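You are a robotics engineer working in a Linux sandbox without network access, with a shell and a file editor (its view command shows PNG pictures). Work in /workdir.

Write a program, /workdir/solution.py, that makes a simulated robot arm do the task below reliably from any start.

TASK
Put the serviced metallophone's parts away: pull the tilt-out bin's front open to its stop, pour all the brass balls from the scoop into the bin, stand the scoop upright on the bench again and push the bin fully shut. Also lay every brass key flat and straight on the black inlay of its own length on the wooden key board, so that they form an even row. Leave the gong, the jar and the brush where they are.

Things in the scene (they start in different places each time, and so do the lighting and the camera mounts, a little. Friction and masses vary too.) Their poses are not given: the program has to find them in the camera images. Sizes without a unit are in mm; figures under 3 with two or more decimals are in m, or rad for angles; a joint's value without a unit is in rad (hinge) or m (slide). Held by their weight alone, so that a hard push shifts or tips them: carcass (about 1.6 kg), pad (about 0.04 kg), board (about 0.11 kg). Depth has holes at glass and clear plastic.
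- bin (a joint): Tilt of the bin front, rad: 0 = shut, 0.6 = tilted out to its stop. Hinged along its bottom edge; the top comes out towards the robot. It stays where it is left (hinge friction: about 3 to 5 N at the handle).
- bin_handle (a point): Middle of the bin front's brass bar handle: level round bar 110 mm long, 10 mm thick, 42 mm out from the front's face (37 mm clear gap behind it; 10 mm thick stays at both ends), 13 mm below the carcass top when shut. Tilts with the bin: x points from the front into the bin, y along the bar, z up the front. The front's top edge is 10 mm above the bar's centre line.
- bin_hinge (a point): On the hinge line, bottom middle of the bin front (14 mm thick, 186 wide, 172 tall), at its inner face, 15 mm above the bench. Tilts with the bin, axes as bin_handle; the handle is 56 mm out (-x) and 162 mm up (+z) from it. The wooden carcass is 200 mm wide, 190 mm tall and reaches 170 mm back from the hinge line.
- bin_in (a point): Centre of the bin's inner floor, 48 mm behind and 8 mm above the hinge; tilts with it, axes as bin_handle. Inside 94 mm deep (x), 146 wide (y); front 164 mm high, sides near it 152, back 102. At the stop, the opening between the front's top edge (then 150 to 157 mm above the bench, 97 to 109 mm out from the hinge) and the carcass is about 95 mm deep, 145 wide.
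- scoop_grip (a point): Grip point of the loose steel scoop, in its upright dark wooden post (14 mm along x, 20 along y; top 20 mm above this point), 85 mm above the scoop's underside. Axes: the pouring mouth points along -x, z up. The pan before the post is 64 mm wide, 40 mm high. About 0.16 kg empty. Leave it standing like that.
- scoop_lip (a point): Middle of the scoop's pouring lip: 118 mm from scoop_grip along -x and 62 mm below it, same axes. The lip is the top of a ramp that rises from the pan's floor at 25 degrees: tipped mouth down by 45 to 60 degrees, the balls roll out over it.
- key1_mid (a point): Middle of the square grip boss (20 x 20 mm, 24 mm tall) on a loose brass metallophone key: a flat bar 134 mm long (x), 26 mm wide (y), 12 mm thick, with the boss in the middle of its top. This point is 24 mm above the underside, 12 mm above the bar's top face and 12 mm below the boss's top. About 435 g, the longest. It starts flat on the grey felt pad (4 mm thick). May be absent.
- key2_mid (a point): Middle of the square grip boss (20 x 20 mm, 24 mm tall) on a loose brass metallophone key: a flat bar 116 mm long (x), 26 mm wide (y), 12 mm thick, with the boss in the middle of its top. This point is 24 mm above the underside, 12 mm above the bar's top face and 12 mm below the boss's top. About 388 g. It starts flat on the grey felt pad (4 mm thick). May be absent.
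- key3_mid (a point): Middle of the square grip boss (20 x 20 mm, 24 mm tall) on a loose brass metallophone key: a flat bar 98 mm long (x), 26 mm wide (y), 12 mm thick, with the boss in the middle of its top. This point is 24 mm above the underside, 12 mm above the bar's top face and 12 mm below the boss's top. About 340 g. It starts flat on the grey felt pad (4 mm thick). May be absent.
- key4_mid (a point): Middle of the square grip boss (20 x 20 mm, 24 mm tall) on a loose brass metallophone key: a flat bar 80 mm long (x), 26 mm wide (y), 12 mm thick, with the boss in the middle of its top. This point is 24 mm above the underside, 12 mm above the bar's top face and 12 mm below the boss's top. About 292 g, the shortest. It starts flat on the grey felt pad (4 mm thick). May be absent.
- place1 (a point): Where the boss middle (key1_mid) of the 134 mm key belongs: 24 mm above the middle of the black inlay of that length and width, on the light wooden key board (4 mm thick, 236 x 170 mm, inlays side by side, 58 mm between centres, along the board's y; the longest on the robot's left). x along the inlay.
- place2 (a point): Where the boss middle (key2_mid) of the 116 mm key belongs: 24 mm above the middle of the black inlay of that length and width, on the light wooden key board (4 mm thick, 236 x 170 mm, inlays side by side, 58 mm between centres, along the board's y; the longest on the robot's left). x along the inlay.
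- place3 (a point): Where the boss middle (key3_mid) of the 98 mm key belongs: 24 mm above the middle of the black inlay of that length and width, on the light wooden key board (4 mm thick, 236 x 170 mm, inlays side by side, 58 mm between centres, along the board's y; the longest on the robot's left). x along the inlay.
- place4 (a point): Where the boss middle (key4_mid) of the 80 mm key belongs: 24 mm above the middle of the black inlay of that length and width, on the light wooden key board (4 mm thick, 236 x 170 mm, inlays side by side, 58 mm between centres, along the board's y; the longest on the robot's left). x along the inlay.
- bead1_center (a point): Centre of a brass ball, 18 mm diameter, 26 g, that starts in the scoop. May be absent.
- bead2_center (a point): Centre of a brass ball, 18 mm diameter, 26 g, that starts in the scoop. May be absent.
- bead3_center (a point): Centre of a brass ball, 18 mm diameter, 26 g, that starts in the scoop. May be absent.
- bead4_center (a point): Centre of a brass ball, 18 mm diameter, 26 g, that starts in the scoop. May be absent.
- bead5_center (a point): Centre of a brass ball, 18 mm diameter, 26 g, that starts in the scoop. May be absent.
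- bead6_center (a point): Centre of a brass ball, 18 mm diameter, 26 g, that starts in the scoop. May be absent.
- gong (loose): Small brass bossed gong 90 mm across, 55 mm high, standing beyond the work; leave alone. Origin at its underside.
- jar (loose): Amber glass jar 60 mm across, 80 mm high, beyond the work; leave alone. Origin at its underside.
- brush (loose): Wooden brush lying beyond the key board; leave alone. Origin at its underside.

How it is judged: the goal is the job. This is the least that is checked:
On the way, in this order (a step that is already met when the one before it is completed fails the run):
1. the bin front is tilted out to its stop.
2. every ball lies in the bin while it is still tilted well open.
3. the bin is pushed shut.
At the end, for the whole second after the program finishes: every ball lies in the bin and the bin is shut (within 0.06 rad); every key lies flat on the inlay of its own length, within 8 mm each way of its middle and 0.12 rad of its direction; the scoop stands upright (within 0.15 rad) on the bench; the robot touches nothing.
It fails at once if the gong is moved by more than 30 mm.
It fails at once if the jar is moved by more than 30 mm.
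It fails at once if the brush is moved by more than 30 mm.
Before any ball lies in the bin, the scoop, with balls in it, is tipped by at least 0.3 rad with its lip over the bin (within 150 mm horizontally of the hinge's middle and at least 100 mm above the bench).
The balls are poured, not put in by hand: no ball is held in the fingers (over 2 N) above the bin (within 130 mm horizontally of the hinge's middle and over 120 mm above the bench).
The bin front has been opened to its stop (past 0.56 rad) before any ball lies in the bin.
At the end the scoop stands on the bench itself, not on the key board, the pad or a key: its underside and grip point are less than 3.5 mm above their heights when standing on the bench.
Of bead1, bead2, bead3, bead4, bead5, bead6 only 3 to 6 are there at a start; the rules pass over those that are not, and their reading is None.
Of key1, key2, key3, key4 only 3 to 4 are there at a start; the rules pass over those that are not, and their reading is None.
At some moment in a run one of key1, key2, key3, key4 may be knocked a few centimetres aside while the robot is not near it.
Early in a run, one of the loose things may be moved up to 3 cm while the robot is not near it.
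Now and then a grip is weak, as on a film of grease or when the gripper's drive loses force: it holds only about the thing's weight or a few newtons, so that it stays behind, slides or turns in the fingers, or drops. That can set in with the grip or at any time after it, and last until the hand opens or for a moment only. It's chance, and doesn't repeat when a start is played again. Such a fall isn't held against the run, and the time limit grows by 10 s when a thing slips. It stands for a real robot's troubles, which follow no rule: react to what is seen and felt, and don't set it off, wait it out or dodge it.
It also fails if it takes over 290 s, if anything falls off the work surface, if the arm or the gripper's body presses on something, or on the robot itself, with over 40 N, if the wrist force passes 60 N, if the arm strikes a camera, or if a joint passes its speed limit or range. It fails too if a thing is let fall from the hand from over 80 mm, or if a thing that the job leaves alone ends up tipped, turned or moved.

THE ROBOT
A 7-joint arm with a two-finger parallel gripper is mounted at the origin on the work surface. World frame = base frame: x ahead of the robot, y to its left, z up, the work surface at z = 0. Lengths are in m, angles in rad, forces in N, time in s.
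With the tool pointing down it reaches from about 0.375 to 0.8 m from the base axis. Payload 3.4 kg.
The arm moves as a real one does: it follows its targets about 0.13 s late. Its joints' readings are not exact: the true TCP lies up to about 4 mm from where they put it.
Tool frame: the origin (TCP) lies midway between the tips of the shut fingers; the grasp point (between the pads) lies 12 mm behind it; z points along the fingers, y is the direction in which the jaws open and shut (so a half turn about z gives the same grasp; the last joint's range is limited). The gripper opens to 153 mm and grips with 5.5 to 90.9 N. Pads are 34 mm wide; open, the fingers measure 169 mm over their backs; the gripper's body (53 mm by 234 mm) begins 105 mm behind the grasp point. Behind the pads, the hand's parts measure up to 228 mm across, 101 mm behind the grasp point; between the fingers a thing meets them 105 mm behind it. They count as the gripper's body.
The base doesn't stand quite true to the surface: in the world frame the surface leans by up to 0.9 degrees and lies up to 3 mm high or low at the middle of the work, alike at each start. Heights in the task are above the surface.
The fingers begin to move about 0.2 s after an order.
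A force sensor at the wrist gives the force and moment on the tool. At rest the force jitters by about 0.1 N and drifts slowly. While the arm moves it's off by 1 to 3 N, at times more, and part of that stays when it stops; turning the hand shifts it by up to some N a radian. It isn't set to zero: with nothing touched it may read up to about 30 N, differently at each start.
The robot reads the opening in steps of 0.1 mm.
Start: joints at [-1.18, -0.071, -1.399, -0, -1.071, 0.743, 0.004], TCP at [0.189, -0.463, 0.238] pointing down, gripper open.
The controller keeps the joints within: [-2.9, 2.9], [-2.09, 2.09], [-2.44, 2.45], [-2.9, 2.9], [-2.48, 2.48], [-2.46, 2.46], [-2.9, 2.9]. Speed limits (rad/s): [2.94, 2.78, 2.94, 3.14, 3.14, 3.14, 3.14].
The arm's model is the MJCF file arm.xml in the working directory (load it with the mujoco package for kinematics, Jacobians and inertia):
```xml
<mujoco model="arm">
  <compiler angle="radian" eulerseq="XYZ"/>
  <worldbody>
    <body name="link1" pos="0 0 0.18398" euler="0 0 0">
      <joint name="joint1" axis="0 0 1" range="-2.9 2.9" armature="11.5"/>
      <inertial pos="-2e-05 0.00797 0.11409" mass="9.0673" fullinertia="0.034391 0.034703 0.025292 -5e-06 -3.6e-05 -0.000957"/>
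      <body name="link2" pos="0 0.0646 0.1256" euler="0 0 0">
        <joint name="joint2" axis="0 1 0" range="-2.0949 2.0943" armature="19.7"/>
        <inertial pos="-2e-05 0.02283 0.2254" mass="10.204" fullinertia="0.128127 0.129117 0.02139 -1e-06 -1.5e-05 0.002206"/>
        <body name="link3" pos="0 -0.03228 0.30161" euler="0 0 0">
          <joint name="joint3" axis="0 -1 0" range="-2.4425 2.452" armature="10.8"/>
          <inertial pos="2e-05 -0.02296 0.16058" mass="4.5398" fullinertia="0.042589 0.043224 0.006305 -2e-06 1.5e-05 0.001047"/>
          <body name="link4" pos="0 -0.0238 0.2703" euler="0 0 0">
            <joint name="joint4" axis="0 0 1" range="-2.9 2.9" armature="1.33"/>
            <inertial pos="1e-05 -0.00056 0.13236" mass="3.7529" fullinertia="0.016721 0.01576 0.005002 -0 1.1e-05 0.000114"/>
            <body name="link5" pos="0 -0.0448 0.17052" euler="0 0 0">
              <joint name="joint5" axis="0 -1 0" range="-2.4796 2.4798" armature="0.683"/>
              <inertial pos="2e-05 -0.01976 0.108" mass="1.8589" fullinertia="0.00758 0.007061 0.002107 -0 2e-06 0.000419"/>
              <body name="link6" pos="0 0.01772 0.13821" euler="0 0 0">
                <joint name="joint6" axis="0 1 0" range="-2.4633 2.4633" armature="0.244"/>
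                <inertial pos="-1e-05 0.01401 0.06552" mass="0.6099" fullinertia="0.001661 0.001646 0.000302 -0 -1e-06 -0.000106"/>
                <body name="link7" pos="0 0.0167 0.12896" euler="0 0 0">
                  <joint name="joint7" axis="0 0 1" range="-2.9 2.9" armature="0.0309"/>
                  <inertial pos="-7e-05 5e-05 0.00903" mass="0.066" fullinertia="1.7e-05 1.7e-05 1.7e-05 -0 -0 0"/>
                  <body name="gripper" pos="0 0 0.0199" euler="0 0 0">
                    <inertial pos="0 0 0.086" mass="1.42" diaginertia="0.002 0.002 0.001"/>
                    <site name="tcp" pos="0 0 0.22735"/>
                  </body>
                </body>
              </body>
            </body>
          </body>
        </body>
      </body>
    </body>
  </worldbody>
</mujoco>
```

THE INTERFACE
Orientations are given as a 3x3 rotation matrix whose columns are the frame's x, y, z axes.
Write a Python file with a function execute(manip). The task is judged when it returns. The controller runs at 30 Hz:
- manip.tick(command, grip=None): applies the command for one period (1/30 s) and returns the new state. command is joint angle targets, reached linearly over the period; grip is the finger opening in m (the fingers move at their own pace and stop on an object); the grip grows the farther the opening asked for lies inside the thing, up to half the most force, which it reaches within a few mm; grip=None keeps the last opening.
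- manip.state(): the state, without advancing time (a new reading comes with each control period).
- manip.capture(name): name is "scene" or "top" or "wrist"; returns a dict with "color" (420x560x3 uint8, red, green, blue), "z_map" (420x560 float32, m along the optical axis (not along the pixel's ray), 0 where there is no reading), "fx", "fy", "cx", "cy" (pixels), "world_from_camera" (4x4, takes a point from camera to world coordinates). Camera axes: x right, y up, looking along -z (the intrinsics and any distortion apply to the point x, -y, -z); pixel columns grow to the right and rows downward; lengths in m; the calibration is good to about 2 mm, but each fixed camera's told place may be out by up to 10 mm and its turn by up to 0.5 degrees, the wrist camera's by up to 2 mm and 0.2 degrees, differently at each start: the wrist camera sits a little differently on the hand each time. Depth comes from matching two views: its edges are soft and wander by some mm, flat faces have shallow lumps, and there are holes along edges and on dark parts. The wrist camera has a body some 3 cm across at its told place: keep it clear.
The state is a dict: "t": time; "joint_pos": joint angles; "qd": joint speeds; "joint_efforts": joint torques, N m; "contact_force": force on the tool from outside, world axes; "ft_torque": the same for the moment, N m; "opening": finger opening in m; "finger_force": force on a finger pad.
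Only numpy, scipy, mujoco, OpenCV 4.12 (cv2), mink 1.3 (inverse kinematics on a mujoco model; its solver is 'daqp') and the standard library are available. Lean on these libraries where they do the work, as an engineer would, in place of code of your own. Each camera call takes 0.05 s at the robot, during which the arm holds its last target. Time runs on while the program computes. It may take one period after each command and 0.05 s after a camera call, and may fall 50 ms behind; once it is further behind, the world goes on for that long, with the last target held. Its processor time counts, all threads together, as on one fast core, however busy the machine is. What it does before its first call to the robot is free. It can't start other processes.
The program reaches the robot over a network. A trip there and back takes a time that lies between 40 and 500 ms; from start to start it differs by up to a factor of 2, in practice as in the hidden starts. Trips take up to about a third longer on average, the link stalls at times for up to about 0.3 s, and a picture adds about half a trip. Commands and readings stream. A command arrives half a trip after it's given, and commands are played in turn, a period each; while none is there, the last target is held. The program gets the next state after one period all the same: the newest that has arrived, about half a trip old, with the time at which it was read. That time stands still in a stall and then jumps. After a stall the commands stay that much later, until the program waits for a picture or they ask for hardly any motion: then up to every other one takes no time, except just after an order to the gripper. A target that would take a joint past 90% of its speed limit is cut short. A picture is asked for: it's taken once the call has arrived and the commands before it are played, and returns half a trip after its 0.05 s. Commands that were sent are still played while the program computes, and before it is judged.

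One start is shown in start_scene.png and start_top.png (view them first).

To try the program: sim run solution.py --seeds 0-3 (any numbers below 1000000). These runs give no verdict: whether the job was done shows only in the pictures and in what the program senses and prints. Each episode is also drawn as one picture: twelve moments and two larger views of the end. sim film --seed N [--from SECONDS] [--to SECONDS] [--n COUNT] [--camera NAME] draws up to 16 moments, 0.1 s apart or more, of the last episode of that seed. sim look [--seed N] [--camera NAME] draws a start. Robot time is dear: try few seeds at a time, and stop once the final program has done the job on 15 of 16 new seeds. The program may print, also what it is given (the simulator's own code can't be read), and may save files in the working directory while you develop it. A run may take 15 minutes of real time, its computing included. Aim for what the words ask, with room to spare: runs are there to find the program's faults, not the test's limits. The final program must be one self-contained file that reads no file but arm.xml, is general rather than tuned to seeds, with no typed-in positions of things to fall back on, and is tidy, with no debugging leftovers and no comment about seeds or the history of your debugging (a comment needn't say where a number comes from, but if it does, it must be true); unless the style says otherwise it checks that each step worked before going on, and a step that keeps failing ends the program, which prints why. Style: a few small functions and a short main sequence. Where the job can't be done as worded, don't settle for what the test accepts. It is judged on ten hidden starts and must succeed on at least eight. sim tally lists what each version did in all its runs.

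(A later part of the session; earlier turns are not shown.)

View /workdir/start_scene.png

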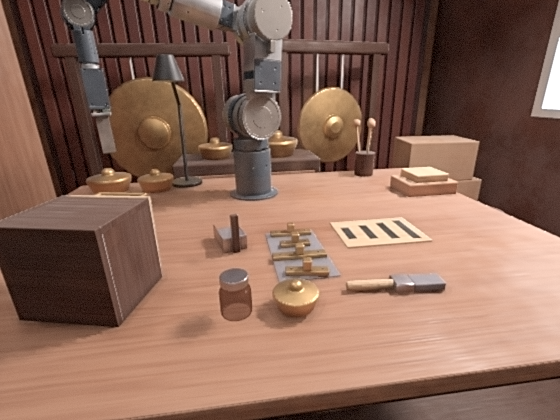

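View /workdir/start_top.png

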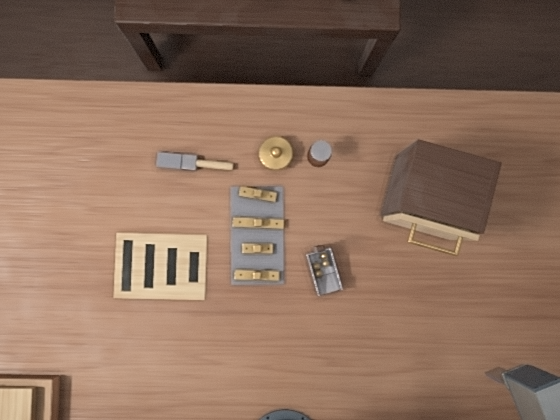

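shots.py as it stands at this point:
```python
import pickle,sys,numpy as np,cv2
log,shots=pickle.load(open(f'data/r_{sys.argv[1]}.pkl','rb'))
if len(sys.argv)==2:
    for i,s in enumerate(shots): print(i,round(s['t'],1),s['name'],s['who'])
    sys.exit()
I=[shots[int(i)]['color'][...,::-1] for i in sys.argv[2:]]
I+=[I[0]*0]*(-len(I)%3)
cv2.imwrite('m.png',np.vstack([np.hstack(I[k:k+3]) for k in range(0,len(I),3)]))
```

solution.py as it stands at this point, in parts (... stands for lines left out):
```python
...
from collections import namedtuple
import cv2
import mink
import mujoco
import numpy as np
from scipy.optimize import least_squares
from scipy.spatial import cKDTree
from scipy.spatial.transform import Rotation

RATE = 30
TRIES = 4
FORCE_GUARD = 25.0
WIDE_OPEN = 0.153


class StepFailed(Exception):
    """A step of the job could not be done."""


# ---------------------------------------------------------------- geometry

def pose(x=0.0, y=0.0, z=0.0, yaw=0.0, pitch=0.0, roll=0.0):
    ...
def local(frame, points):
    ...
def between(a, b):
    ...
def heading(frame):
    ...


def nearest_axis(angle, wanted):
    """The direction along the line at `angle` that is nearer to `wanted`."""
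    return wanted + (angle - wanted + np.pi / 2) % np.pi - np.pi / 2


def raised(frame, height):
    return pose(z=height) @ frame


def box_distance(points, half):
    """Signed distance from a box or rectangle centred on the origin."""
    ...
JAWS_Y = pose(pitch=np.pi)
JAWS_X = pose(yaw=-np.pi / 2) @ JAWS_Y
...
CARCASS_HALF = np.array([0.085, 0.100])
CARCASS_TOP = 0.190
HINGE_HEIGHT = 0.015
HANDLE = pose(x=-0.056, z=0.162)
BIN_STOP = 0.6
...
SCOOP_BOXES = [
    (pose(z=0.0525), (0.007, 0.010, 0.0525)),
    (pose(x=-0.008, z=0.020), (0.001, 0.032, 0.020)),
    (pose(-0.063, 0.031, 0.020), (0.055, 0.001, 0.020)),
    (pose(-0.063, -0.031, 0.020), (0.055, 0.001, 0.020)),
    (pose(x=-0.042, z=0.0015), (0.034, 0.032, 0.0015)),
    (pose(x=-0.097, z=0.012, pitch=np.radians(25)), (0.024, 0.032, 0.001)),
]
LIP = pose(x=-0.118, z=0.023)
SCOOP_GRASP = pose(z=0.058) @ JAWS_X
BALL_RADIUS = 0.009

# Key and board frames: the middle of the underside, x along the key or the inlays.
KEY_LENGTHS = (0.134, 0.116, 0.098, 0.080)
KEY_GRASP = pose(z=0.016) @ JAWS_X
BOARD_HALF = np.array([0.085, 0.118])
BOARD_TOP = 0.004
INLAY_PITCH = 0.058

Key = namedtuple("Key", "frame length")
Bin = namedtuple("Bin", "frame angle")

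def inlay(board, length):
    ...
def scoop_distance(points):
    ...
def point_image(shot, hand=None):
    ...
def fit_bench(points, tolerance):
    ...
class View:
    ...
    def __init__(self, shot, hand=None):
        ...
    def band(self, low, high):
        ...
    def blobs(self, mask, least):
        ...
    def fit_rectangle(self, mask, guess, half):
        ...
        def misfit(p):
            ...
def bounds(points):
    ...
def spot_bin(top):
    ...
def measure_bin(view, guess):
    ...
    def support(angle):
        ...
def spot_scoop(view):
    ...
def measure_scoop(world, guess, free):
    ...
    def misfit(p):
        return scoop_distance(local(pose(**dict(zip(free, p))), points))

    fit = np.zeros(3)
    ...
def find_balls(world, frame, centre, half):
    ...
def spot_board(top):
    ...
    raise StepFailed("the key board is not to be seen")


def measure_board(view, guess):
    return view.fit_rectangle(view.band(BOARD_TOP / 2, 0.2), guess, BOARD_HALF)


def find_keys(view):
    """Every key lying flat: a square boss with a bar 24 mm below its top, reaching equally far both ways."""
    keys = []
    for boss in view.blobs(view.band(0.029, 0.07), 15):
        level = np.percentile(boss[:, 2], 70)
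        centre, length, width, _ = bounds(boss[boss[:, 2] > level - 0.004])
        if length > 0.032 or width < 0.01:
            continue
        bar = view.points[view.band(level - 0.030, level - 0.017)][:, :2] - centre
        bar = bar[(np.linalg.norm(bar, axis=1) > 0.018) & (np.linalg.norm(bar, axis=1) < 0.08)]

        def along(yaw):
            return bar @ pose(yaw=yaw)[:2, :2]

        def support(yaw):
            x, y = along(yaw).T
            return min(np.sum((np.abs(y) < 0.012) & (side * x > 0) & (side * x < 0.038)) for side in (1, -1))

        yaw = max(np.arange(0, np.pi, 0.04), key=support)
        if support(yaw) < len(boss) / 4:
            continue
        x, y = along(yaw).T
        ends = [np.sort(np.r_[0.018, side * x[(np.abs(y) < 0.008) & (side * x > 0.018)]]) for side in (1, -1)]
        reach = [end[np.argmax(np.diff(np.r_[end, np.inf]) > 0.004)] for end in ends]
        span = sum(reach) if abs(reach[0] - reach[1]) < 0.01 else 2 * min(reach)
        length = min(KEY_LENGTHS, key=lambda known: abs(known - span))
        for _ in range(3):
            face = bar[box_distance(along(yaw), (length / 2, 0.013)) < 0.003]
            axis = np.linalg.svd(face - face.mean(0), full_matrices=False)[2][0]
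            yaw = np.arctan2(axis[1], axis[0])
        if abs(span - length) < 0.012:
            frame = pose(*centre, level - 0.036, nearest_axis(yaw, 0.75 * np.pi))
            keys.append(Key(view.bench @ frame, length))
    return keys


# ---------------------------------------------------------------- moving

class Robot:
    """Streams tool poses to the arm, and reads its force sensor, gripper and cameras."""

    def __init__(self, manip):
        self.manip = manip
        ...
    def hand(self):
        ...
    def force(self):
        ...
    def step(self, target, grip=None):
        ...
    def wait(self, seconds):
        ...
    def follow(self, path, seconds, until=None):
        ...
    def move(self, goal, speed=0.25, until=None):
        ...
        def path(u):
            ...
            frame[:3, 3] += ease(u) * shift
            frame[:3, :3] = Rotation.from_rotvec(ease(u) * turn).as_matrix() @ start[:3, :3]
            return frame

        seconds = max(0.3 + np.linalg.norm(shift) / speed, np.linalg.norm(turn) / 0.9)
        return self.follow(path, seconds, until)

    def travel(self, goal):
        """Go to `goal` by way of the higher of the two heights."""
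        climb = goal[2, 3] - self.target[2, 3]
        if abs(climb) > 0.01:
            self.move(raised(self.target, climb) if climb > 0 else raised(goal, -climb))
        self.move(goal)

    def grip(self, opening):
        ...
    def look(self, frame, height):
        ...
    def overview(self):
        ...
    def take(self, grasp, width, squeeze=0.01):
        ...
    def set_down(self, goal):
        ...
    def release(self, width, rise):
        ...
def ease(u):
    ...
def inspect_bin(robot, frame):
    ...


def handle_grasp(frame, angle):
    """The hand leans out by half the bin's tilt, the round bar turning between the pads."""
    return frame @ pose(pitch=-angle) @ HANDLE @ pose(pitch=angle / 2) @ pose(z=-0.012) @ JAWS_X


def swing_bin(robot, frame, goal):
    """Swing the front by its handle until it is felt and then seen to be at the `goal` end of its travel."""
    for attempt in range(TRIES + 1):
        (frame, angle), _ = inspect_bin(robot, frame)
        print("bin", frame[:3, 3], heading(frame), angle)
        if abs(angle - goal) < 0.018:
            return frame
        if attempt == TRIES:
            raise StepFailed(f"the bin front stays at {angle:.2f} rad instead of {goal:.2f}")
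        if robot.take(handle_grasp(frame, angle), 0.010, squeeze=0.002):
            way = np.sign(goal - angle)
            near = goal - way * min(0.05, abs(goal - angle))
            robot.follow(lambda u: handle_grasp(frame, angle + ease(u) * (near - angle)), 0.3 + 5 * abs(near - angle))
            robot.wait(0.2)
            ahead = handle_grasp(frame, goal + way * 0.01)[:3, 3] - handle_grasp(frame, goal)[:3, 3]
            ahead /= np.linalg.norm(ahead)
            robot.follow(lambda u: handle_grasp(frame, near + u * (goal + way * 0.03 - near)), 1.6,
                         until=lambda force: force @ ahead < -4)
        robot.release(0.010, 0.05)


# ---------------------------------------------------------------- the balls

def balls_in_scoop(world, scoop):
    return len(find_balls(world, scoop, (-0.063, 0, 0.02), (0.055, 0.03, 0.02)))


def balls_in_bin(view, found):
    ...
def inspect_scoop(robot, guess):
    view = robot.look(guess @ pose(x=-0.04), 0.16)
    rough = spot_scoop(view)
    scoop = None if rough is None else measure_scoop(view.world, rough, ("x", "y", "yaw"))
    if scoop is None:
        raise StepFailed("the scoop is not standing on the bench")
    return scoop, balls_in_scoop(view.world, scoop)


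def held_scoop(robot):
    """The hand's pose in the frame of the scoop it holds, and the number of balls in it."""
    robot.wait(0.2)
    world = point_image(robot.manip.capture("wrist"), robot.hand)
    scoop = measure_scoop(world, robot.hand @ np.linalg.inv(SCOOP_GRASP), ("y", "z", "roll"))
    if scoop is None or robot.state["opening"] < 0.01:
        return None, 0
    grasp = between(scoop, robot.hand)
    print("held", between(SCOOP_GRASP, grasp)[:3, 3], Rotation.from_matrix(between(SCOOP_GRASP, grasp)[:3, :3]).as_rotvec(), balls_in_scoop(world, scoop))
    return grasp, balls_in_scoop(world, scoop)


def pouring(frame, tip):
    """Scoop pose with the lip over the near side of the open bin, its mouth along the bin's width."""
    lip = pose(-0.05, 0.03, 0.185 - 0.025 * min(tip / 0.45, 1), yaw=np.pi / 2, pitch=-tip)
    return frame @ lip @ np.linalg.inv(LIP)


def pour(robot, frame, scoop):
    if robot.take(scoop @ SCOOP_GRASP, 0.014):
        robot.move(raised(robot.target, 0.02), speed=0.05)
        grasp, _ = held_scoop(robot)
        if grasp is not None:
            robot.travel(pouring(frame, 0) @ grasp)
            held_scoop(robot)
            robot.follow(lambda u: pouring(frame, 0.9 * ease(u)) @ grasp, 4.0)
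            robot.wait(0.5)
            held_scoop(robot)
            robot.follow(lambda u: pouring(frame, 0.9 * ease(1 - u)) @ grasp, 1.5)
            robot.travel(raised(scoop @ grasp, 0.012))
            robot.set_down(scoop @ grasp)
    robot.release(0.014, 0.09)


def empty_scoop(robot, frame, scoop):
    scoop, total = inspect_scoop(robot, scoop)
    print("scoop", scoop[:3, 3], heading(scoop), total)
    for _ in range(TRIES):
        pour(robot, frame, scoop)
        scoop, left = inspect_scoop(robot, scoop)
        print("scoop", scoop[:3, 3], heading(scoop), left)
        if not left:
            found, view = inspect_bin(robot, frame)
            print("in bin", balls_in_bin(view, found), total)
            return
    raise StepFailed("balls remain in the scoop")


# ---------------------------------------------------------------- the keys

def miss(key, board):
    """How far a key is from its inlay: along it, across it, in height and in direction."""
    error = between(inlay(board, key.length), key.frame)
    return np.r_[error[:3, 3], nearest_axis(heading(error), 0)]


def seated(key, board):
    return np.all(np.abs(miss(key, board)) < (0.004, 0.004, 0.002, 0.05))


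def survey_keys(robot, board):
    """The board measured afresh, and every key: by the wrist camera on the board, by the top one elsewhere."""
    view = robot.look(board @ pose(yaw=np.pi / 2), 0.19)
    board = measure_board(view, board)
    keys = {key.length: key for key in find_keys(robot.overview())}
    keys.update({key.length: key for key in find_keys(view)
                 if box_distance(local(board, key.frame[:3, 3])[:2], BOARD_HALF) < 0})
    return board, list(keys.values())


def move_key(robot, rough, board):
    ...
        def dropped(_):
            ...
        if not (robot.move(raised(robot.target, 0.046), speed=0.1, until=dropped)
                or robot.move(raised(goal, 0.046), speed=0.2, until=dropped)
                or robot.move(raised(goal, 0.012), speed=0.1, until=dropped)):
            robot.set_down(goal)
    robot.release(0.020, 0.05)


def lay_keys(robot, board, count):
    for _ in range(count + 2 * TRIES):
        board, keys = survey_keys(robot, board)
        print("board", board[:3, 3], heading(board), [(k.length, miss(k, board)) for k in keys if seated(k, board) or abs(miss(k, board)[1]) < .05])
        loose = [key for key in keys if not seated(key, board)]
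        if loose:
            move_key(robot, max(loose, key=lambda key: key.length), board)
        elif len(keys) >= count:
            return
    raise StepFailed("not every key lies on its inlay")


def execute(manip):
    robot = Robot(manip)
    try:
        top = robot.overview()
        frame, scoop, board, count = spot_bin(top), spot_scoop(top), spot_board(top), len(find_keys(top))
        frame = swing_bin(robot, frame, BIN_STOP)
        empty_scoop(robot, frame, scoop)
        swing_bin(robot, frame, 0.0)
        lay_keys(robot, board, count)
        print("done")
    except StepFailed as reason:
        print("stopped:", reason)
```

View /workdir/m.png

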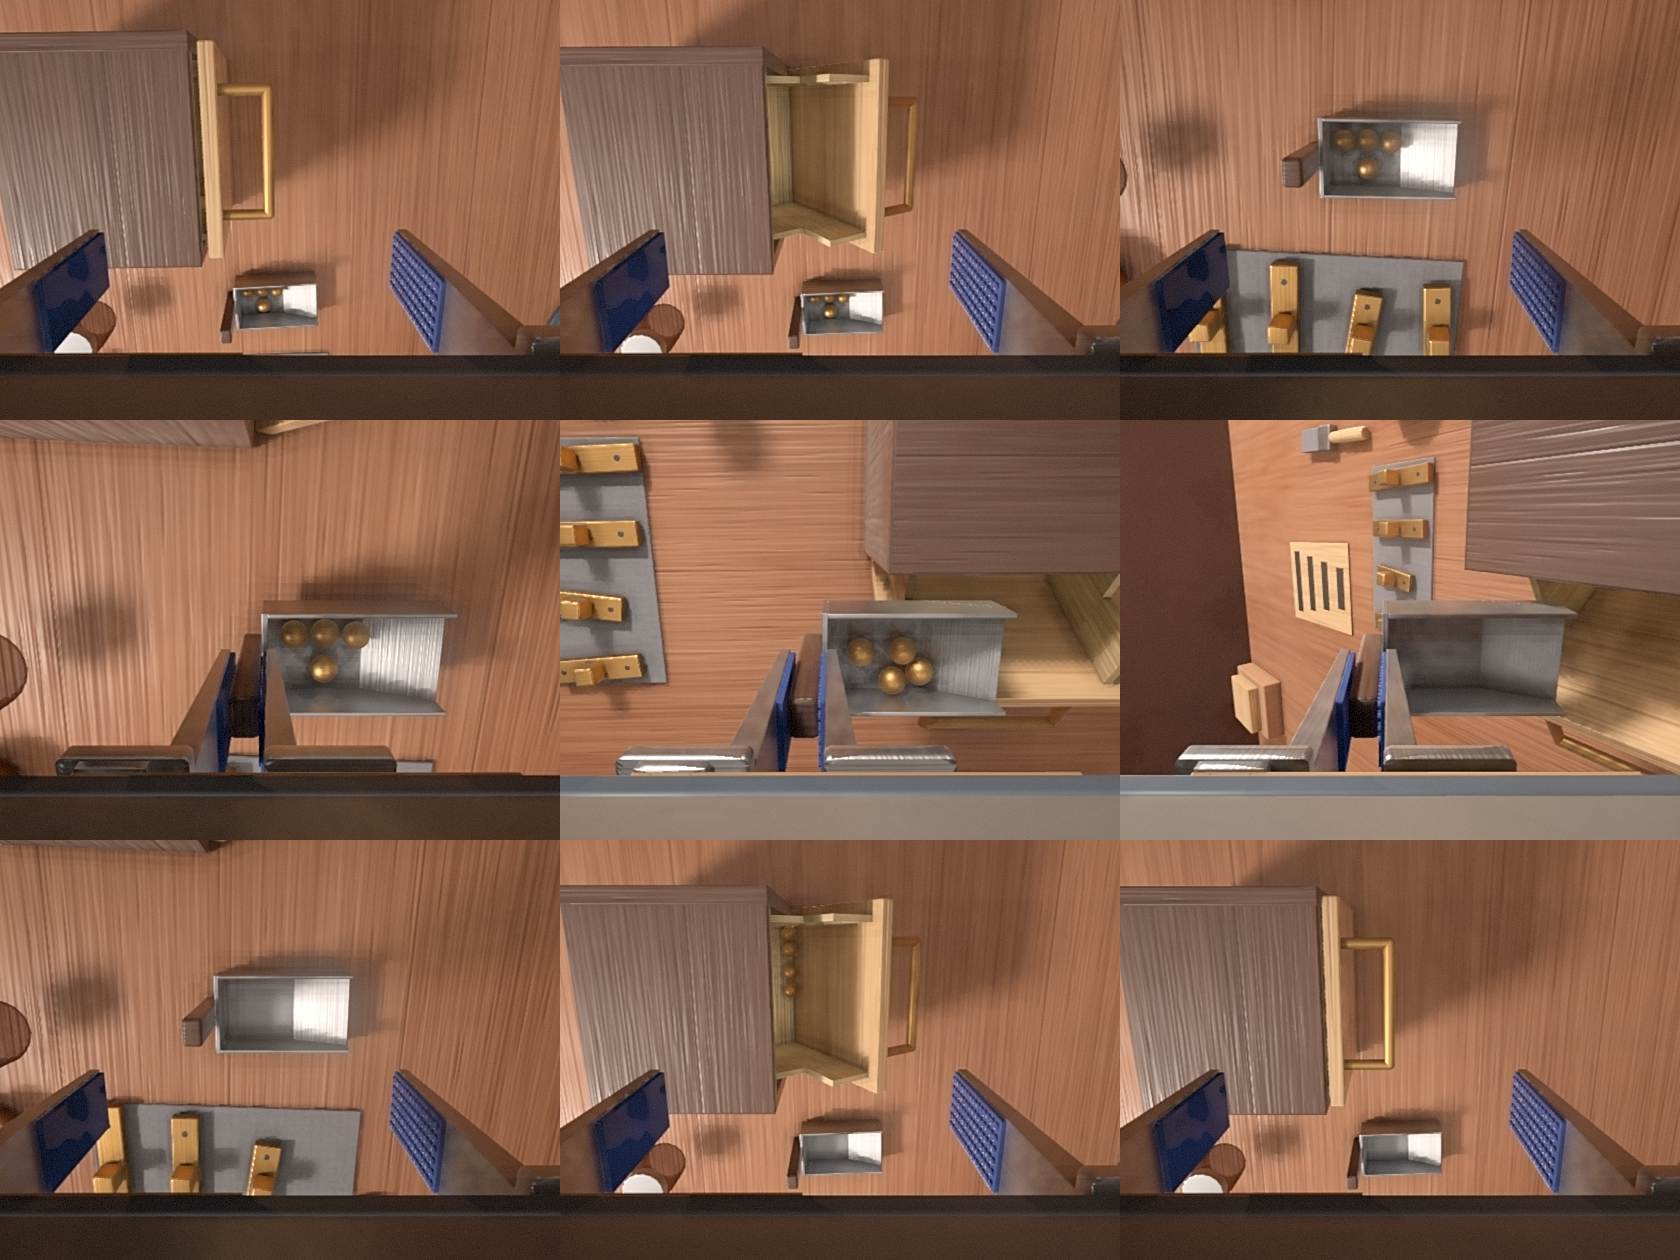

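```bash
cd /workdir; cat > t3.py <<'E'
exec(open('t1.py').read().split('for fn')[0])
exec("def plot"+open('an2.py').read().split('def plot')[1].split('Ps=')[0])
m=mujoco.MjModel.from_xml_path('arm.xml');c=mink.Configuration(m)
def fk(q): c.update(q);return c.get_transform_frame_to_world('tcp','site').as_matrix()
log,shots=pickle.load(open('data/r_48243.pkl','rb'))
for s in shots[:14]:
    if s['name']=='wrist': print(f(between(fk(s['q']),s['world_from_camera'])))
for s in shots:
    if s['name']=='top': print(s['t'],[(k.length,k.frame[:2,3].round(3)) for k in find_keys(View(s))])
Ps=[]
for fn in sorted(glob.glob('data/p1*')):
    o=pickle.load(open(fn,'rb'))['scoop2'];P=local(o['T'],point_image(o)).reshape(-1,3);P=P[(P[:,2]<.01)&(P[:,2]>-.06)];Ps.append(P)
    Q=P[(P[:,2]>-.035)&(abs(P[:,0])<.008)];print([np.median(Q[Q[:,1]*k>0,1]) for k in(1,-1)])
cv2.imwrite('m.png',np.vstack([np.hstack([plot([P[P[:,1]*k>0][:,[0,2]] for P in Ps],[0,-.025],8000) for k in (1,-1)]),np.hstack([plot([P[:,[1,2]] for P in Ps],[k*.0765,-.025],8000) for k in (1,-1)])]))
E
python t3.py
```

View /workdir/m.png

```text
([-0.0834, -0.0099, -0.207], [-1.569, 0.0, 2.886])
([-0.0834, -0.01, -0.2065], [-1.569, 0.001, 2.885])
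([-0.0836, -0.0097, -0.2073], [-1.569, -0.001, 2.886])
([-0.0835, -0.0098, -0.207], [-1.569, -0.0, 2.886])
([-0.0835, -0.0099, -0.2068], [-1.568, -0.0, 2.885])
([-0.0835, -0.0098, -0.207], [-1.569, -0.0, 2.886])
([-0.0834, -0.0097, -0.2071], [-1.569, -0.0, 2.886])
([-0.0835, -0.0098, -0.2068], [-1.569, 0.0, 2.885])
([-0.0835, -0.0098, -0.207], [-1.569, -0.0, 2.886])
([-0.0832, -0.0097, -0.2071], [-1.57, -0.0, 2.886])
([-0.0836, -0.0097, -0.2075], [-1.569, -0.001, 2.886])
([-0.0836, -0.0098, -0.2071], [-1.569, -0.0, 2.886])
0.1 [(0.116, array([0.576, 0.088])), (0.08, array([0.504, 0.096])), (0.134, array([0.646, 0.088])), (0.098, array([0.431, 0.094]))]
65.2917 [(0.116, array([0.578, 0.087])), (0.134, array([0.647, 0.087])), (0.08, array([0.504, 0.096])), (0.098, array([0.395, 0.162]))]
82.2333 [(0.116, array([0.577, 0.087])), (0.08, array([0.504, 0.096])), (0.098, array([0.394, 0.164]))]
93.8833 [(0.116, array([0.574, 0.089])), (0.08, array([0.505, 0.096])), (0.098, array([0.397, 0.163]))]
110.2167 [(0.098, array([0.394, 0.164])), (0.08, array([0.504, 0.096]))]
121.1583 [(0.08, array([0.504, 0.096])), (0.116, array([0.393, 0.165]))]
137.3417 [(0.08, array([0.466, 0.27 ])), (0.098, array([0.395, 0.164]))]
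153.25 [(0.08, array([0.466, 0.267]))]
[np.float64(0.07776271446420335), np.float64(-0.07533182616513742)]
[np.float64(0.07579710098901969), np.float64(-0.07684439073201574)]
[np.float64(0.07626558033033831), np.float64(-0.07657025151350895)]
```

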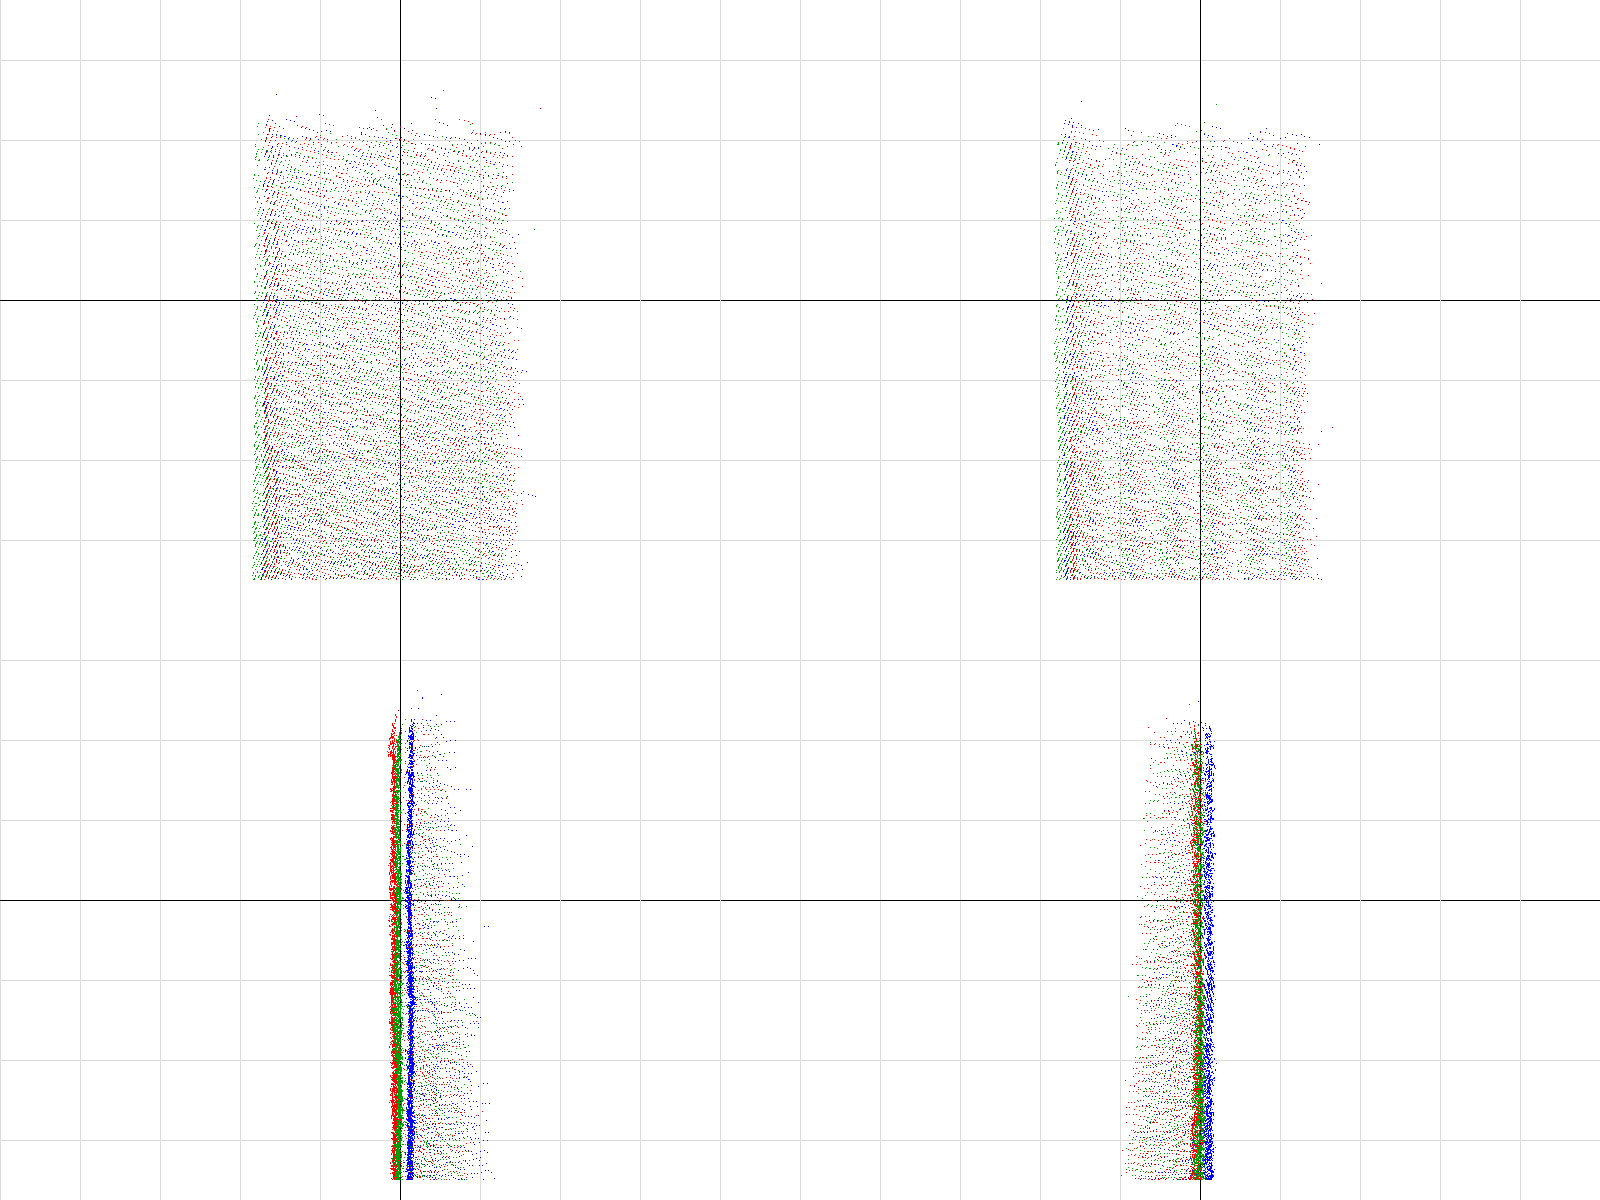

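```bash
cd /workdir; python - <<'E'
s=open('solution.py').read()
def cut(a,b,new):
    global s
    i=s.index(a);j=s.index(b,i) if b else len(s);s=s[:i]+new+s[j:]
cut('def find_keys','# ---------------------------------------------------------------- moving','''def fit_key(points, boss):
    """The key whose boss top is at the frame `boss`: a bar 24 mm lower that reaches equally far both ways."""
    near = local(boss, points)
    radius = np.linalg.norm(near[:, :2], axis=1)
    ring = (radius > 0.018) & (radius < 0.038)
    on_bar = (np.abs(near[:, 2] + 0.024) < 0.006) & (radius > 0.018)
    bar, inner = near[on_bar, :2], near[on_bar & ring, :2]

    def along(face, yaw):
        return face @ np.array([[np.cos(yaw), -np.sin(yaw)], [np.sin(yaw), np.cos(yaw)]])

    def support(yaw):
        x, y = along(inner, yaw).T
        return min(np.sum((np.abs(y) < 0.012) & (side * x > 0)) for side in (1, -1))

    yaw = max(np.arange(0, np.pi, 0.04), key=support)
    if support(yaw) <= max(0.05 * ring.sum(), 2 * support(yaw + np.pi / 2)):
        return None
    x, y = along(bar, yaw).T
    ends = [np.sort(np.r_[0.018, side * x[(np.abs(y) < 0.008) & (side * x > 0.018)]]) for side in (1, -1)]
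    reach = [end[np.argmax(np.diff(np.r_[end, np.inf]) > 0.004)] for end in ends]
    span = sum(reach) if abs(reach[0] - reach[1]) < 0.01 else 2 * min(reach)
    length = min(KEY_LENGTHS, key=lambda known: abs(known - span))
    for _ in range(3):
        face = bar[box_distance(along(bar, yaw), (length / 2, 0.013)) < 0.003]
        axis = np.linalg.svd(face - face.mean(0), full_matrices=False)[2][0]
        yaw = np.arctan2(axis[1], axis[0])
    return Key(boss @ pose(z=-0.036, yaw=nearest_axis(yaw, 0.75 * np.pi)), length)


def find_keys(view):
    """Every key with its boss upwards, whether it lies level or leans on something."""
    keys = []
    for blob in view.blobs(view.band(0.029, 0.075), 15):
        top = blob[blob[:, 2] > np.percentile(blob[:, 2], 97) - 0.006]
        centre, length, width, _ = bounds(top)
        if not 0.011 < width <= length < 0.032:
            continue
        middle = top[np.linalg.norm(top[:, :2] - centre, axis=1) < 0.008]
        *slope, level = np.linalg.lstsq(np.c_[middle[:, :2] - centre, np.ones(len(middle))], middle[:, 2], rcond=None)[0]
        points = view.points[np.linalg.norm(view.points[..., :2] - centre, axis=-1) < 0.08]
        fits = [fit_key(points, pose(*centre, level, pitch=-np.arctan(x), roll=np.arctan(y))) for x, y in ((0, 0), slope)]
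        key = max(filter(None, fits), key=lambda fit: fit.length, default=None)
        if key:
            keys.append(Key(view.bench @ key.frame, key.length))
    return keys


''')
cut('    def travel','    def grip','''    def travel(self, goal, until=None):
        """Go to `goal` by way of the higher of the two heights."""
        climb = goal[2, 3] - self.target[2, 3]
        corner = raised(self.target, climb) if climb > 0 else raised(goal, -climb)
        for stop in (corner, goal):
            if not np.allclose(stop, self.target, atol=0.004) and self.move(stop, until=until):
                return True
        return False

''')
cut('    def take','def ease','''    def straddle(self, grasp, width):
        """Come down with the fingers to either side of a thing `width` across."""
        self.step(self.target, width + FINGER_ROOM)
        self.travel(raised(grasp, 0.06))
        self.grip(width + FINGER_ROOM)
        self.move(grasp, speed=0.06, until=lambda force: force[2] > 8)
        self.wait(0.3)

    def take(self, grasp, width):
        self.straddle(grasp, width)
        self.grip(width - 0.01)
        return self.holds(width) and self.firm()

    def holds(self, width):
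        return abs(self.state["opening"] - width) < 0.005

    def firm(self):
        return self.state["finger_force"] > FIRM_GRIP

    def set_down(self, goal):
        """Lower slowly to just past `goal`, or until the load is felt to rest."""
        start = self.target
        drop = start[2, 3] - goal[2, 3] + 0.0025
        self.wait(0.2)
        if self.follow(lambda u: raised(start, -drop * u), max(drop, 0.001) / 0.009, until=lambda force: force[2] > 4):
            self.step(raised(self.target, self.hand[2, 3] - self.target[2, 3]))

    def release(self, width, rise):
        self.grip(max(width + FINGER_ROOM, self.state["opening"] + 0.01))
        self.move(raised(self.target, rise), speed=0.15)


''')
s=s.replace("WIDE_OPEN = 0.153\n","WIDE_OPEN = 0.153\nFINGER_ROOM = 0.022\nFIRM_GRIP = 38.0\n")
cut('def swing_bin','# ---------------------------------------------------------------- the balls','''def swing_bin(robot, frame, goal):
    """Swing the front by its handle until it is seen to be at the `goal` end of its travel.

    The fingers close to just outside the bar: clamping it would drag the light carcass along.
    """
    for attempt in range(TRIES + 1):
        (frame, angle), _ = inspect_bin(robot, frame)
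        print("bin", frame[:3, 3], heading(frame), angle)
        if abs(angle - goal) < 0.018:
            return frame
        if attempt == TRIES:
            raise StepFailed(f"the bin front stays at {angle:.2f} rad instead of {goal:.2f}")
        sweep = goal - angle + np.sign(goal - angle) * 0.015 * (attempt + 1)
        robot.straddle(handle_grasp(frame, angle), 0.010)
        robot.grip(0.011)
        robot.follow(lambda u: handle_grasp(frame, angle + ease(u) * sweep), 1 + 5 * abs(sweep),
                     until=lambda force: np.linalg.norm(force) > 18)
        robot.wait(0.2)
        robot.release(0.010, 0.05)


''')
cut('def held_scoop','def pouring','''def held_scoop(robot):
    """The hand's pose in the frame of the scoop it holds; None if the scoop has gone."""
    robot.wait(0.2)
    world = point_image(robot.manip.capture("wrist"), robot.hand)
    for slide in (0, 0.015, 0.03) if robot.state["opening"] > 0.009 else ():
        guess = robot.hand @ np.linalg.inv(SCOOP_GRASP) @ pose(z=-slide)
        scoop = measure_scoop(world, guess, ("y", "z", "roll"))
        if scoop is not None:
            e = between(SCOOP_GRASP, between(scoop, robot.hand)); print("held", e[:3, 3], Rotation.from_matrix(e[:3, :3]).as_rotvec())
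            return between(scoop, robot.hand)
    return None


def scoop_secure(robot):
    """Whether the scoop is gripped firmly and still sits in the fingers as it was taken."""
    grasp = held_scoop(robot) if robot.firm() else None
    if grasp is None:
        return False
    slip = between(SCOOP_GRASP, grasp)
    return robot.firm() and np.linalg.norm(slip[:3, 3]) < 0.007 and Rotation.from_matrix(slip[:3, :3]).magnitude() < 0.08


''')
cut('def pour(','def empty_scoop','''def pour(robot, frame, scoop):
    """One try at pouring; a scoop that slips on the way is put straight back."""
    def slipping(_):
        return not robot.firm()

    def tipped(angle):
        return pouring(frame, angle) @ SCOOP_GRASP

    grasp = scoop @ SCOOP_GRASP
    if robot.take(grasp, 0.014):
        if (not robot.move(raised(grasp, 0.02), speed=0.06, until=slipping) and scoop_secure(robot)
                and not robot.travel(tipped(0), until=slipping) and scoop_secure(robot)):
            robot.follow(lambda u: tipped(POUR_TIP * ease(u)), 3.2)
            robot.wait(0.7)
            robot.follow(lambda u: tipped(POUR_TIP * ease(1 - u)), 1.4)
        put_back(robot, scoop)
    robot.release(0.014, 0.09)


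def put_back(robot, scoop):
    if robot.state["opening"] < 0.009:
        return
    above = scoop @ SCOOP_GRASP
    robot.travel(raised(above, min(0.05, robot.target[2, 3] - above[2, 3])))
    grasp = held_scoop(robot)
    if grasp is not None:
        robot.move(raised(scoop @ grasp, 0.008), speed=0.08, until=lambda force: force[2] > 6)
        robot.set_down(scoop @ grasp)


''')
s=s.replace("BALL_RADIUS = 0.009\n","POUR_TIP = 0.9\nBALL_RADIUS = 0.009\n")
cut('def survey_keys','def execute','''def keys_from_above(top, scoop):
    """Rough places of the keys, without anything that is really part of the scoop."""
    return [key for key in find_keys(top) if scoop_distance(local(scoop, (key.frame @ pose(z=0.036))[:3, 3])) > 0.012]


def survey_keys(robot, board, scoop):
    """The board measured afresh, and every key: by the wrist camera around the board, by the top one elsewhere."""
    view = robot.look(board @ pose(yaw=np.pi / 2), 0.19)
    board = measure_board(view, board)
    close = [key for key in find_keys(view) if box_distance(local(board, key.frame[:3, 3])[:2], BOARD_HALF) < 0.04]
    far = [key for key in keys_from_above(robot.overview(), scoop) if all(apart(key, other) > 0.022 for other in close)]
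    return board, close + far


def apart(key, other):
    return np.linalg.norm(key.frame[:2, 3] - other.frame[:2, 3])


def inlay_free(key, keys, board):
    spines = [(other.frame @ pose(x=x))[:3, 3] for other in keys if apart(key, other) > 0.022
              for x in np.linspace(-other.length / 2, other.length / 2, 9)]
    place = inlay(board, key.length)
    return all(box_distance(local(place, point)[:2], (key.length / 2, 0.013)) > 0.016 for point in spines)


def move_key(robot, rough, keys, board):
    """One try at carrying a key to its inlay."""
    def dropped(_):
        return not robot.holds(0.020)

    key = min(find_keys(robot.look(upright(rough.frame), 0.13)), key=lambda seen: apart(seen, rough), default=None)
    if key is None or apart(key, rough) > 0.025 or not inlay_free(key, keys, board):
        return
    print("key", key.length, key.frame[:3, 3], heading(key.frame), key.frame[2, :2])
    goal = inlay(board, key.length) @ pose(yaw=np.pi) @ KEY_GRASP
    if robot.take(key.frame @ KEY_GRASP, 0.020):
        slipped = robot.move(raised(robot.target, KEY_LIFT), speed=0.1, until=lambda _: not robot.firm())
        if slipped and robot.holds(0.020):
            robot.set_down(key.frame @ KEY_GRASP)
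        elif not (slipped or robot.move(raised(goal, KEY_LIFT), speed=0.2, until=dropped)
                  or robot.move(raised(goal, 0.010), speed=0.1, until=dropped)):
            robot.set_down(goal)
    robot.release(0.020, 0.05)


def lay_keys(robot, board, scoop, count):
    """Keys lying on others go first, then the longest, so that no key is carried over a laid one."""
    for _ in range(count + 2 * TRIES):
        board, keys = survey_keys(robot, board, scoop)
        print("board", board[:3, 3], heading(board), len(keys), [(k.length, miss(k, board)) for k in keys if abs(miss(k, board)[1]) < .05])
        loose = [key for key in keys if not seated(key, board)]
        if loose:
            key = max(loose, key=lambda k: (inlay_free(k, keys, board), miss(k, board)[2] > 0.008, k.length))
            move_key(robot, key, keys, board)
        elif len(keys) >= count:
            return
    raise StepFailed("not every key lies on its inlay")


''')
s=s.replace("def raised(",'''def upright(frame):
    return pose(*frame[:3, 3], yaw=heading(frame))


def raised(''')
s=s.replace("BOARD_HALF = ","KEY_LIFT = 0.046\nBOARD_HALF = ")
s=s.replace("frame, scoop, board, count = spot_bin(top), spot_scoop(top), spot_board(top), len(find_keys(top))","frame, scoop, board = spot_bin(top), spot_scoop(top), spot_board(top)\n        count = len(keys_from_above(top, scoop))")
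s=s.replace("lay_keys(robot, board, count)\n        print","lay_keys(robot, board, scoop, count)\n        print").replace("        empty_scoop(robot, frame, scoop)","        scoop = empty_scoop(robot, frame, scoop)").replace("""total)
            return
""","""total)
            return scoop
""")
open('solution.py','w').write(s)
w=open('wrap.py').read()
w=w.replace("    tag=","""    prev=0;tg=0
    for l in s.log:
        if l['finger_force']>44 and prev<=44: tg=l['t']
        if prev>44 and l['finger_force']<=44 and 'release' not in l['who']: print('WEAK at',round(l['t'],2),'after',round(l['t']-tg,2),l['who'],[(round(k['finger_force'],1),round(k['opening']*1e3,1)) for k in s.log if l['t']<=k['t']<l['t']+1.5][::4])
        prev=l['finger_force']
    tag=""")
open('wrap.py','w').write(w)
E
cat > t4.py <<'E'
exec(open('t3.py').read().split("log,shots")[0])
import sys
log,shots=pickle.load(open(f'data/r_{sys.argv[1]}.pkl','rb'))
for i,s in enumerate(shots):
    if 'held' in s['who']: continue
    t=time.time();print(i,s['name'],[(k.length,k.frame[:3,3].round(4).tolist(),round(float(heading(k.frame)),3),k.frame[2,:2].round(2)) for k in find_keys(View(s,fk(s['q']) if s['name']=='wrist' else None))],round(time.time()-t,2))
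E
python t4.py 48243
```

```text
0 top [(0.116, [0.5763, 0.0888, -0.0005], 1.562, array([0., 0.])), (0.08, [0.5037, 0.0959, -0.0014], 1.435, array([0., 0.]))] 0.18
1 wrist [] 0.03
2 wrist [] 0.04
3 wrist [(0.08, [0.5886, 0.075, 0.0058], 1.636, array([-0.  , -0.01]))] 0.12
7 wrist [] 0.08
8 wrist [] 0.04
9 wrist [] 0.05
10 wrist [] 0.05
11 wrist [(0.098, [0.4035, 0.1539, -0.0012], 1.533, array([ 0., -0.]))] 0.08
12 top [(0.116, [0.5781, 0.0869, 0.0008], 1.608, array([0., 0.])), (0.134, [0.6474, 0.0857, -0.0008], 1.608, array([0., 0.])), (0.08, [0.5043, 0.0965, -0.0014], 1.418, array([0., 0.])), (0.098, [0.3954, 0.1631, -0.005], 1.571, array([0., 0.]))] 0.09
13 wrist [(0.134, [0.6583, 0.0763, 0.0048], 1.61, array([ 0., -0.])), (0.116, [0.5884, 0.0762, 0.0043], 1.574, array([ 0., -0.])), (0.08, [0.5135, 0.0846, 0.0042], 1.446, array([ 0., -0.]))] 0.09
14 wrist [(0.134, [0.4669, 0.4319, 0.0036], -3.105, array([-0., -0.])), (0.098, [0.4035, 0.1537, -0.001], 1.463, array([ 0., -0.]))] 0.07
15 top [(0.116, [0.5782, 0.0882, 0.0001], 1.605, array([0., 0.])), (0.098, [0.3942, 0.1642, -0.0033], 1.568, array([0., 0.]))] 0.06
16 wrist [(0.116, [0.5877, 0.0768, 0.0049], 1.579, array([ 0., -0.])), (0.08, [0.5146, 0.085, 0.0046], 1.456, array([ 0., -0.]))] 0.06
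17 wrist [(0.134, [0.4668, 0.4322, 0.0037], -3.107, array([-0., -0.])), (0.098, [0.4033, 0.1536, -0.0009], 1.456, array([ 0., -0.]))] 0.07
18 top [(0.116, [0.5743, 0.0895, 0.0006], 1.595, array([0., 0.])), (0.08, [0.505, 0.0959, -0.0008], 1.422, array([0., 0.])), (0.098, [0.3967, 0.1644, -0.0047], 1.553, array([0., 0.]))] 0.07
19 wrist [(0.116, [0.5858, 0.0794, 0.0048], 1.579, array([ 0., -0.])), (0.08, [0.5147, 0.0853, 0.0046], 1.447, array([ 0., -0.]))] 0.07
20 wrist [(0.134, [0.4674, 0.4323, 0.0037], -3.103, array([-0., -0.])), (0.116, [0.4683, 0.375, 0.0036], -3.104, array([-0., -0.])), (0.098, [0.4036, 0.1536, -0.0011], 1.462, array([ 0., -0.]))] 0.09
21 top [(0.098, [0.3943, 0.1643, -0.0028], 1.56, array([0., 0.]))] 0.04
22 wrist [(0.08, [0.5097, 0.0878, 0.0045], 1.507, array([ 0., -0.])), (0.098, [0.403, 0.154, 0.0007], 1.552, array([ 0., -0.]))] 0.05
23 wrist [(0.134, [0.4677, 0.4322, 0.0036], -3.107, array([-0., -0.])), (0.116, [0.4683, 0.3748, 0.0036], -3.104, array([-0., -0.])), (0.098, [0.4032, 0.156, -0.001], 1.444, array([ 0., -0.]))] 0.08
24 top [(0.08, [0.5037, 0.0959, -0.0017], 1.474, array([0., 0.])), (0.116, [0.3928, 0.1645, -0.0056], 1.571, array([0., 0.]))] 0.05
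25 wrist [(0.08, [0.5143, 0.0861, 0.0049], 1.438, array([ 0., -0.])), (0.098, [0.4035, 0.1542, 0.0007], 1.552, array([ 0., -0.]))] 0.06
26 wrist [(0.134, [0.4674, 0.4317, 0.0037], -3.106, array([-0., -0.])), (0.08, [0.4728, 0.2597, 0.0032], -3.11, array([-0., -0.])), (0.116, [0.4683, 0.3748, 0.0034], -3.103, array([-0., -0.])), (0.098, [0.4035, 0.1565, -0.0011], 1.45, array([ 0., -0.]))] 0.09
27 top [(0.098, [0.3953, 0.1644, -0.0049], 1.563, array([0., 0.]))] 0.04
28 wrist [(0.08, [0.4722, 0.2585, 0.0051], -3.103, array([-0., -0.])), (0.098, [0.4028, 0.1561, 0.0006], 1.549, array([ 0., -0.]))] 0.06
29 wrist [(0.134, [0.4667, 0.4318, 0.0038], -3.105, array([-0., -0.])), (0.08, [0.4732, 0.2595, 0.0032], -3.107, array([-0., -0.])), (0.098, [0.4708, 0.3174, 0.0032], -3.108, array([-0., -0.])), (0.116, [0.469, 0.375, 0.0035], -3.101, array([-0., -0.]))] 0.1
30 top [(0.08, [0.4685, 0.2709, -0.0013], 3.114, array([-0.06, -0.11]))] 0.05
```

```bash
cd /workdir; python - <<'E'
s=open('solution.py').read()
s=s.replace("np.r_[0.018, side * x[(np.abs(y) < 0.008) & (side * x > 0.018)]]","np.r_[0.034, side * x[(np.abs(y) < 0.008) & (side * x > 0.034)]]")
s=s.replace("view.band(0.029, 0.075), 15)","view.band(0.025, 0.075), 15)").replace("97) - 0.006]","97) - 0.009]").replace("0.011 < width <= length < 0.032","0.009 < width <= length < 0.032")
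open('solution.py','w').write(s)
E
cat > t5.py <<'E'
exec(open('t3.py').read().split("log,shots")[0])
tops=[pickle.load(open(fn,'rb'))['top'] for fn in glob.glob('data/p*')]
for fn in glob.glob('data/r_*'): tops+=[s for s in pickle.load(open(fn,'rb'))[1] if s['name']=='top']
for s in tops:
    v=View(s);print([(k.length,k.frame[:2,3].round(3).tolist()) for k in find_keys(v)])
    o=[]
    for blob in v.blobs(v.band(.025,.075),8):
        top=blob[blob[:,2]>np.percentile(blob[:,2],97)-.009];c,l,w,_=bounds(top)
        if l<.04: o.append((len(blob),c.round(2).tolist(),round(l*1e3),round(w*1e3),round(top[:,2].max()*1e3)))
    print('     ',o)
E
python t5.py
```

```text
[(0.116, [0.577, 0.088]), (0.08, [0.505, 0.097]), (0.134, [0.648, 0.088]), (0.098, [0.431, 0.093])]
      [(856, [0.76, 0.07], 26, 24, 56), (72, [0.58, 0.09], 21, 18, 40), (61, [0.51, 0.1], 18, 16, 40), (55, [0.65, 0.09], 14, 13, 40), (52, [0.43, 0.09], 15, 13, 41), (29, [0.54, -0.07], 7, 2, 66), (13, [0.44, -0.05], 10, 5, 29), (10, [0.52, -0.11], 10, 3, 26)]
[(0.134, [0.43, 0.074]), (0.116, [0.496, 0.08]), (0.098, [0.634, 0.079])]
      [(857, [0.77, 0.03], 34, 31, 54), (66, [0.43, 0.07], 16, 13, 44), (61, [0.5, 0.08], 18, 15, 40), (54, [0.63, 0.08], 13, 13, 40), (16, [0.45, -0.09], 13, 5, 29)]
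[(0.08, [0.648, 0.095]), (0.098, [0.441, 0.084]), (0.134, [0.508, 0.088]), (0.116, [0.579, 0.083])]
      [(798, [0.77, 0.04], 26, 24, 56), (69, [0.65, 0.1], 16, 16, 42), (65, [0.44, 0.08], 20, 18, 41), (60, [0.51, 0.09], 16, 15, 43), (53, [0.58, 0.08], 18, 13, 42), (35, [0.59, -0.11], 11, 2, 73), (21, [0.55, -0.14], 23, 6, 32), (9, [0.58, -0.32], 18, 3, 32), (8, [0.49, -0.08], 7, 6, 28)]
[(0.098, [0.574, 0.08]), (0.116, [0.503, 0.085]), (0.134, [0.641, 0.095])]
      [(856, [0.76, 0.05], 29, 27, 55), (127, [0.56, -0.4], 7, 2, 70), (77, [0.57, 0.08], 19, 19, 41), (71, [0.5, 0.08], 18, 15, 40), (64, [0.64, 0.1], 18, 15, 41), (32, [0.6, -0.09], 16, 4, 67), (21, [0.5, -0.13], 28, 3, 30), (18, [0.55, -0.07], 20, 3, 29), (15, [0.57, -0.13], 18, 3, 31), (9, [0.5, -0.07], 7, 5, 30)]
[(0.116, [0.577, 0.088]), (0.08, [0.505, 0.097]), (0.134, [0.648, 0.088]), (0.098, [0.431, 0.093])]
      [(856, [0.76, 0.07], 26, 24, 56), (72, [0.58, 0.09], 21, 18, 40), (61, [0.51, 0.1], 18, 16, 40), (55, [0.65, 0.09], 14, 13, 40), (52, [0.43, 0.09], 15, 13, 41), (29, [0.54, -0.07], 7, 2, 66), (13, [0.44, -0.05], 10, 5, 29), (10, [0.52, -0.11], 10, 3, 26)]
[(0.116, [0.577, 0.087]), (0.134, [0.649, 0.088]), (0.08, [0.504, 0.097]), (0.098, [0.395, 0.162])]
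      [(833, [0.76, 0.06], 26, 24, 56), (71, [0.58, 0.09], 18, 18, 42), (60, [0.65, 0.09], 18, 16, 41), (56, [0.5, 0.1], 16, 15, 40), (53, [0.4, 0.16], 18, 15, 36), (15, [0.54, -0.07], 1, 0, 52), (12, [0.47, -0.11], 13, 3, 28), (8, [0.44, -0.05], 8, 5, 28), (8, [0.51, -0.11], 8, 3, 29)]
[(0.116, [0.577, 0.087]), (0.098, [0.394, 0.166]), (0.08, [0.504, 0.096])]
      [(827, [0.76, 0.07], 32, 29, 57), (70, [0.58, 0.09], 18, 18, 42), (57, [0.39, 0.17], 18, 16, 39), (56, [0.5, 0.1], 18, 15, 41), (17, [0.54, -0.07], 11, 2, 54), (14, [0.47, -0.11], 15, 3, 28), (12, [0.44, -0.05], 8, 5, 29), (8, [0.48, -0.05], 8, 3, 27), (8, [0.54, -0.1], 8, 5, 30)]
[(0.116, [0.573, 0.088]), (0.098, [0.396, 0.165]), (0.08, [0.504, 0.096])]
      [(856, [0.77, 0.06], 28, 26, 56), (63, [0.57, 0.09], 16, 16, 42), (57, [0.4, 0.16], 18, 18, 37), (57, [0.5, 0.1], 15, 13, 41), (20, [0.55, -0.07], 13, 3, 65), (12, [0.54, -0.1], 11, 6, 30), (8, [0.52, -0.11], 8, 3, 26)]
[(0.098, [0.394, 0.164]), (0.08, [0.504, 0.096])]
      [(857, [0.76, 0.07], 26, 23, 57), (58, [0.39, 0.16], 18, 18, 38), (50, [0.5, 0.1], 15, 13, 41), (24, [0.55, -0.06], 3, 0, 68), (11, [0.75, -0.07], 17, 3, 75), (10, [0.52, -0.04], 10, 5, 29), (9, [0.44, -0.05], 8, 6, 30)]
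[(0.08, [0.504, 0.095]), (0.098, [0.393, 0.166])]
      [(832, [0.77, 0.07], 28, 24, 55), (57, [0.5, 0.09], 15, 15, 40), (43, [0.39, 0.17], 16, 15, 36), (14, [0.51, -0.11], 16, 3, 30), (13, [0.54, -0.07], 4, 1, 63), (10, [0.47, -0.11], 11, 3, 30), (8, [0.44, -0.05], 8, 5, 32)]
[(0.098, [0.394, 0.165])]
      [(824, [0.76, 0.06], 27, 26, 56), (58, [0.47, 0.27], 16, 15, 41), (52, [0.39, 0.16], 19, 15, 36), (15, [0.44, -0.05], 13, 5, 29), (14, [0.54, -0.07], 9, 2, 70), (9, [0.54, -0.1], 8, 5, 28), (8, [0.45, -0.1], 10, 4, 26)]
[(0.08, [0.473, 0.268])]
      [(845, [0.76, 0.06], 26, 24, 56), (63, [0.47, 0.27], 21, 15, 39), (19, [0.55, -0.07], 7, 0, 67), (14, [0.47, 0.33], 13, 3, 40), (9, [0.51, -0.1], 10, 3, 28), (9, [0.54, -0.1], 8, 5, 28)]
```

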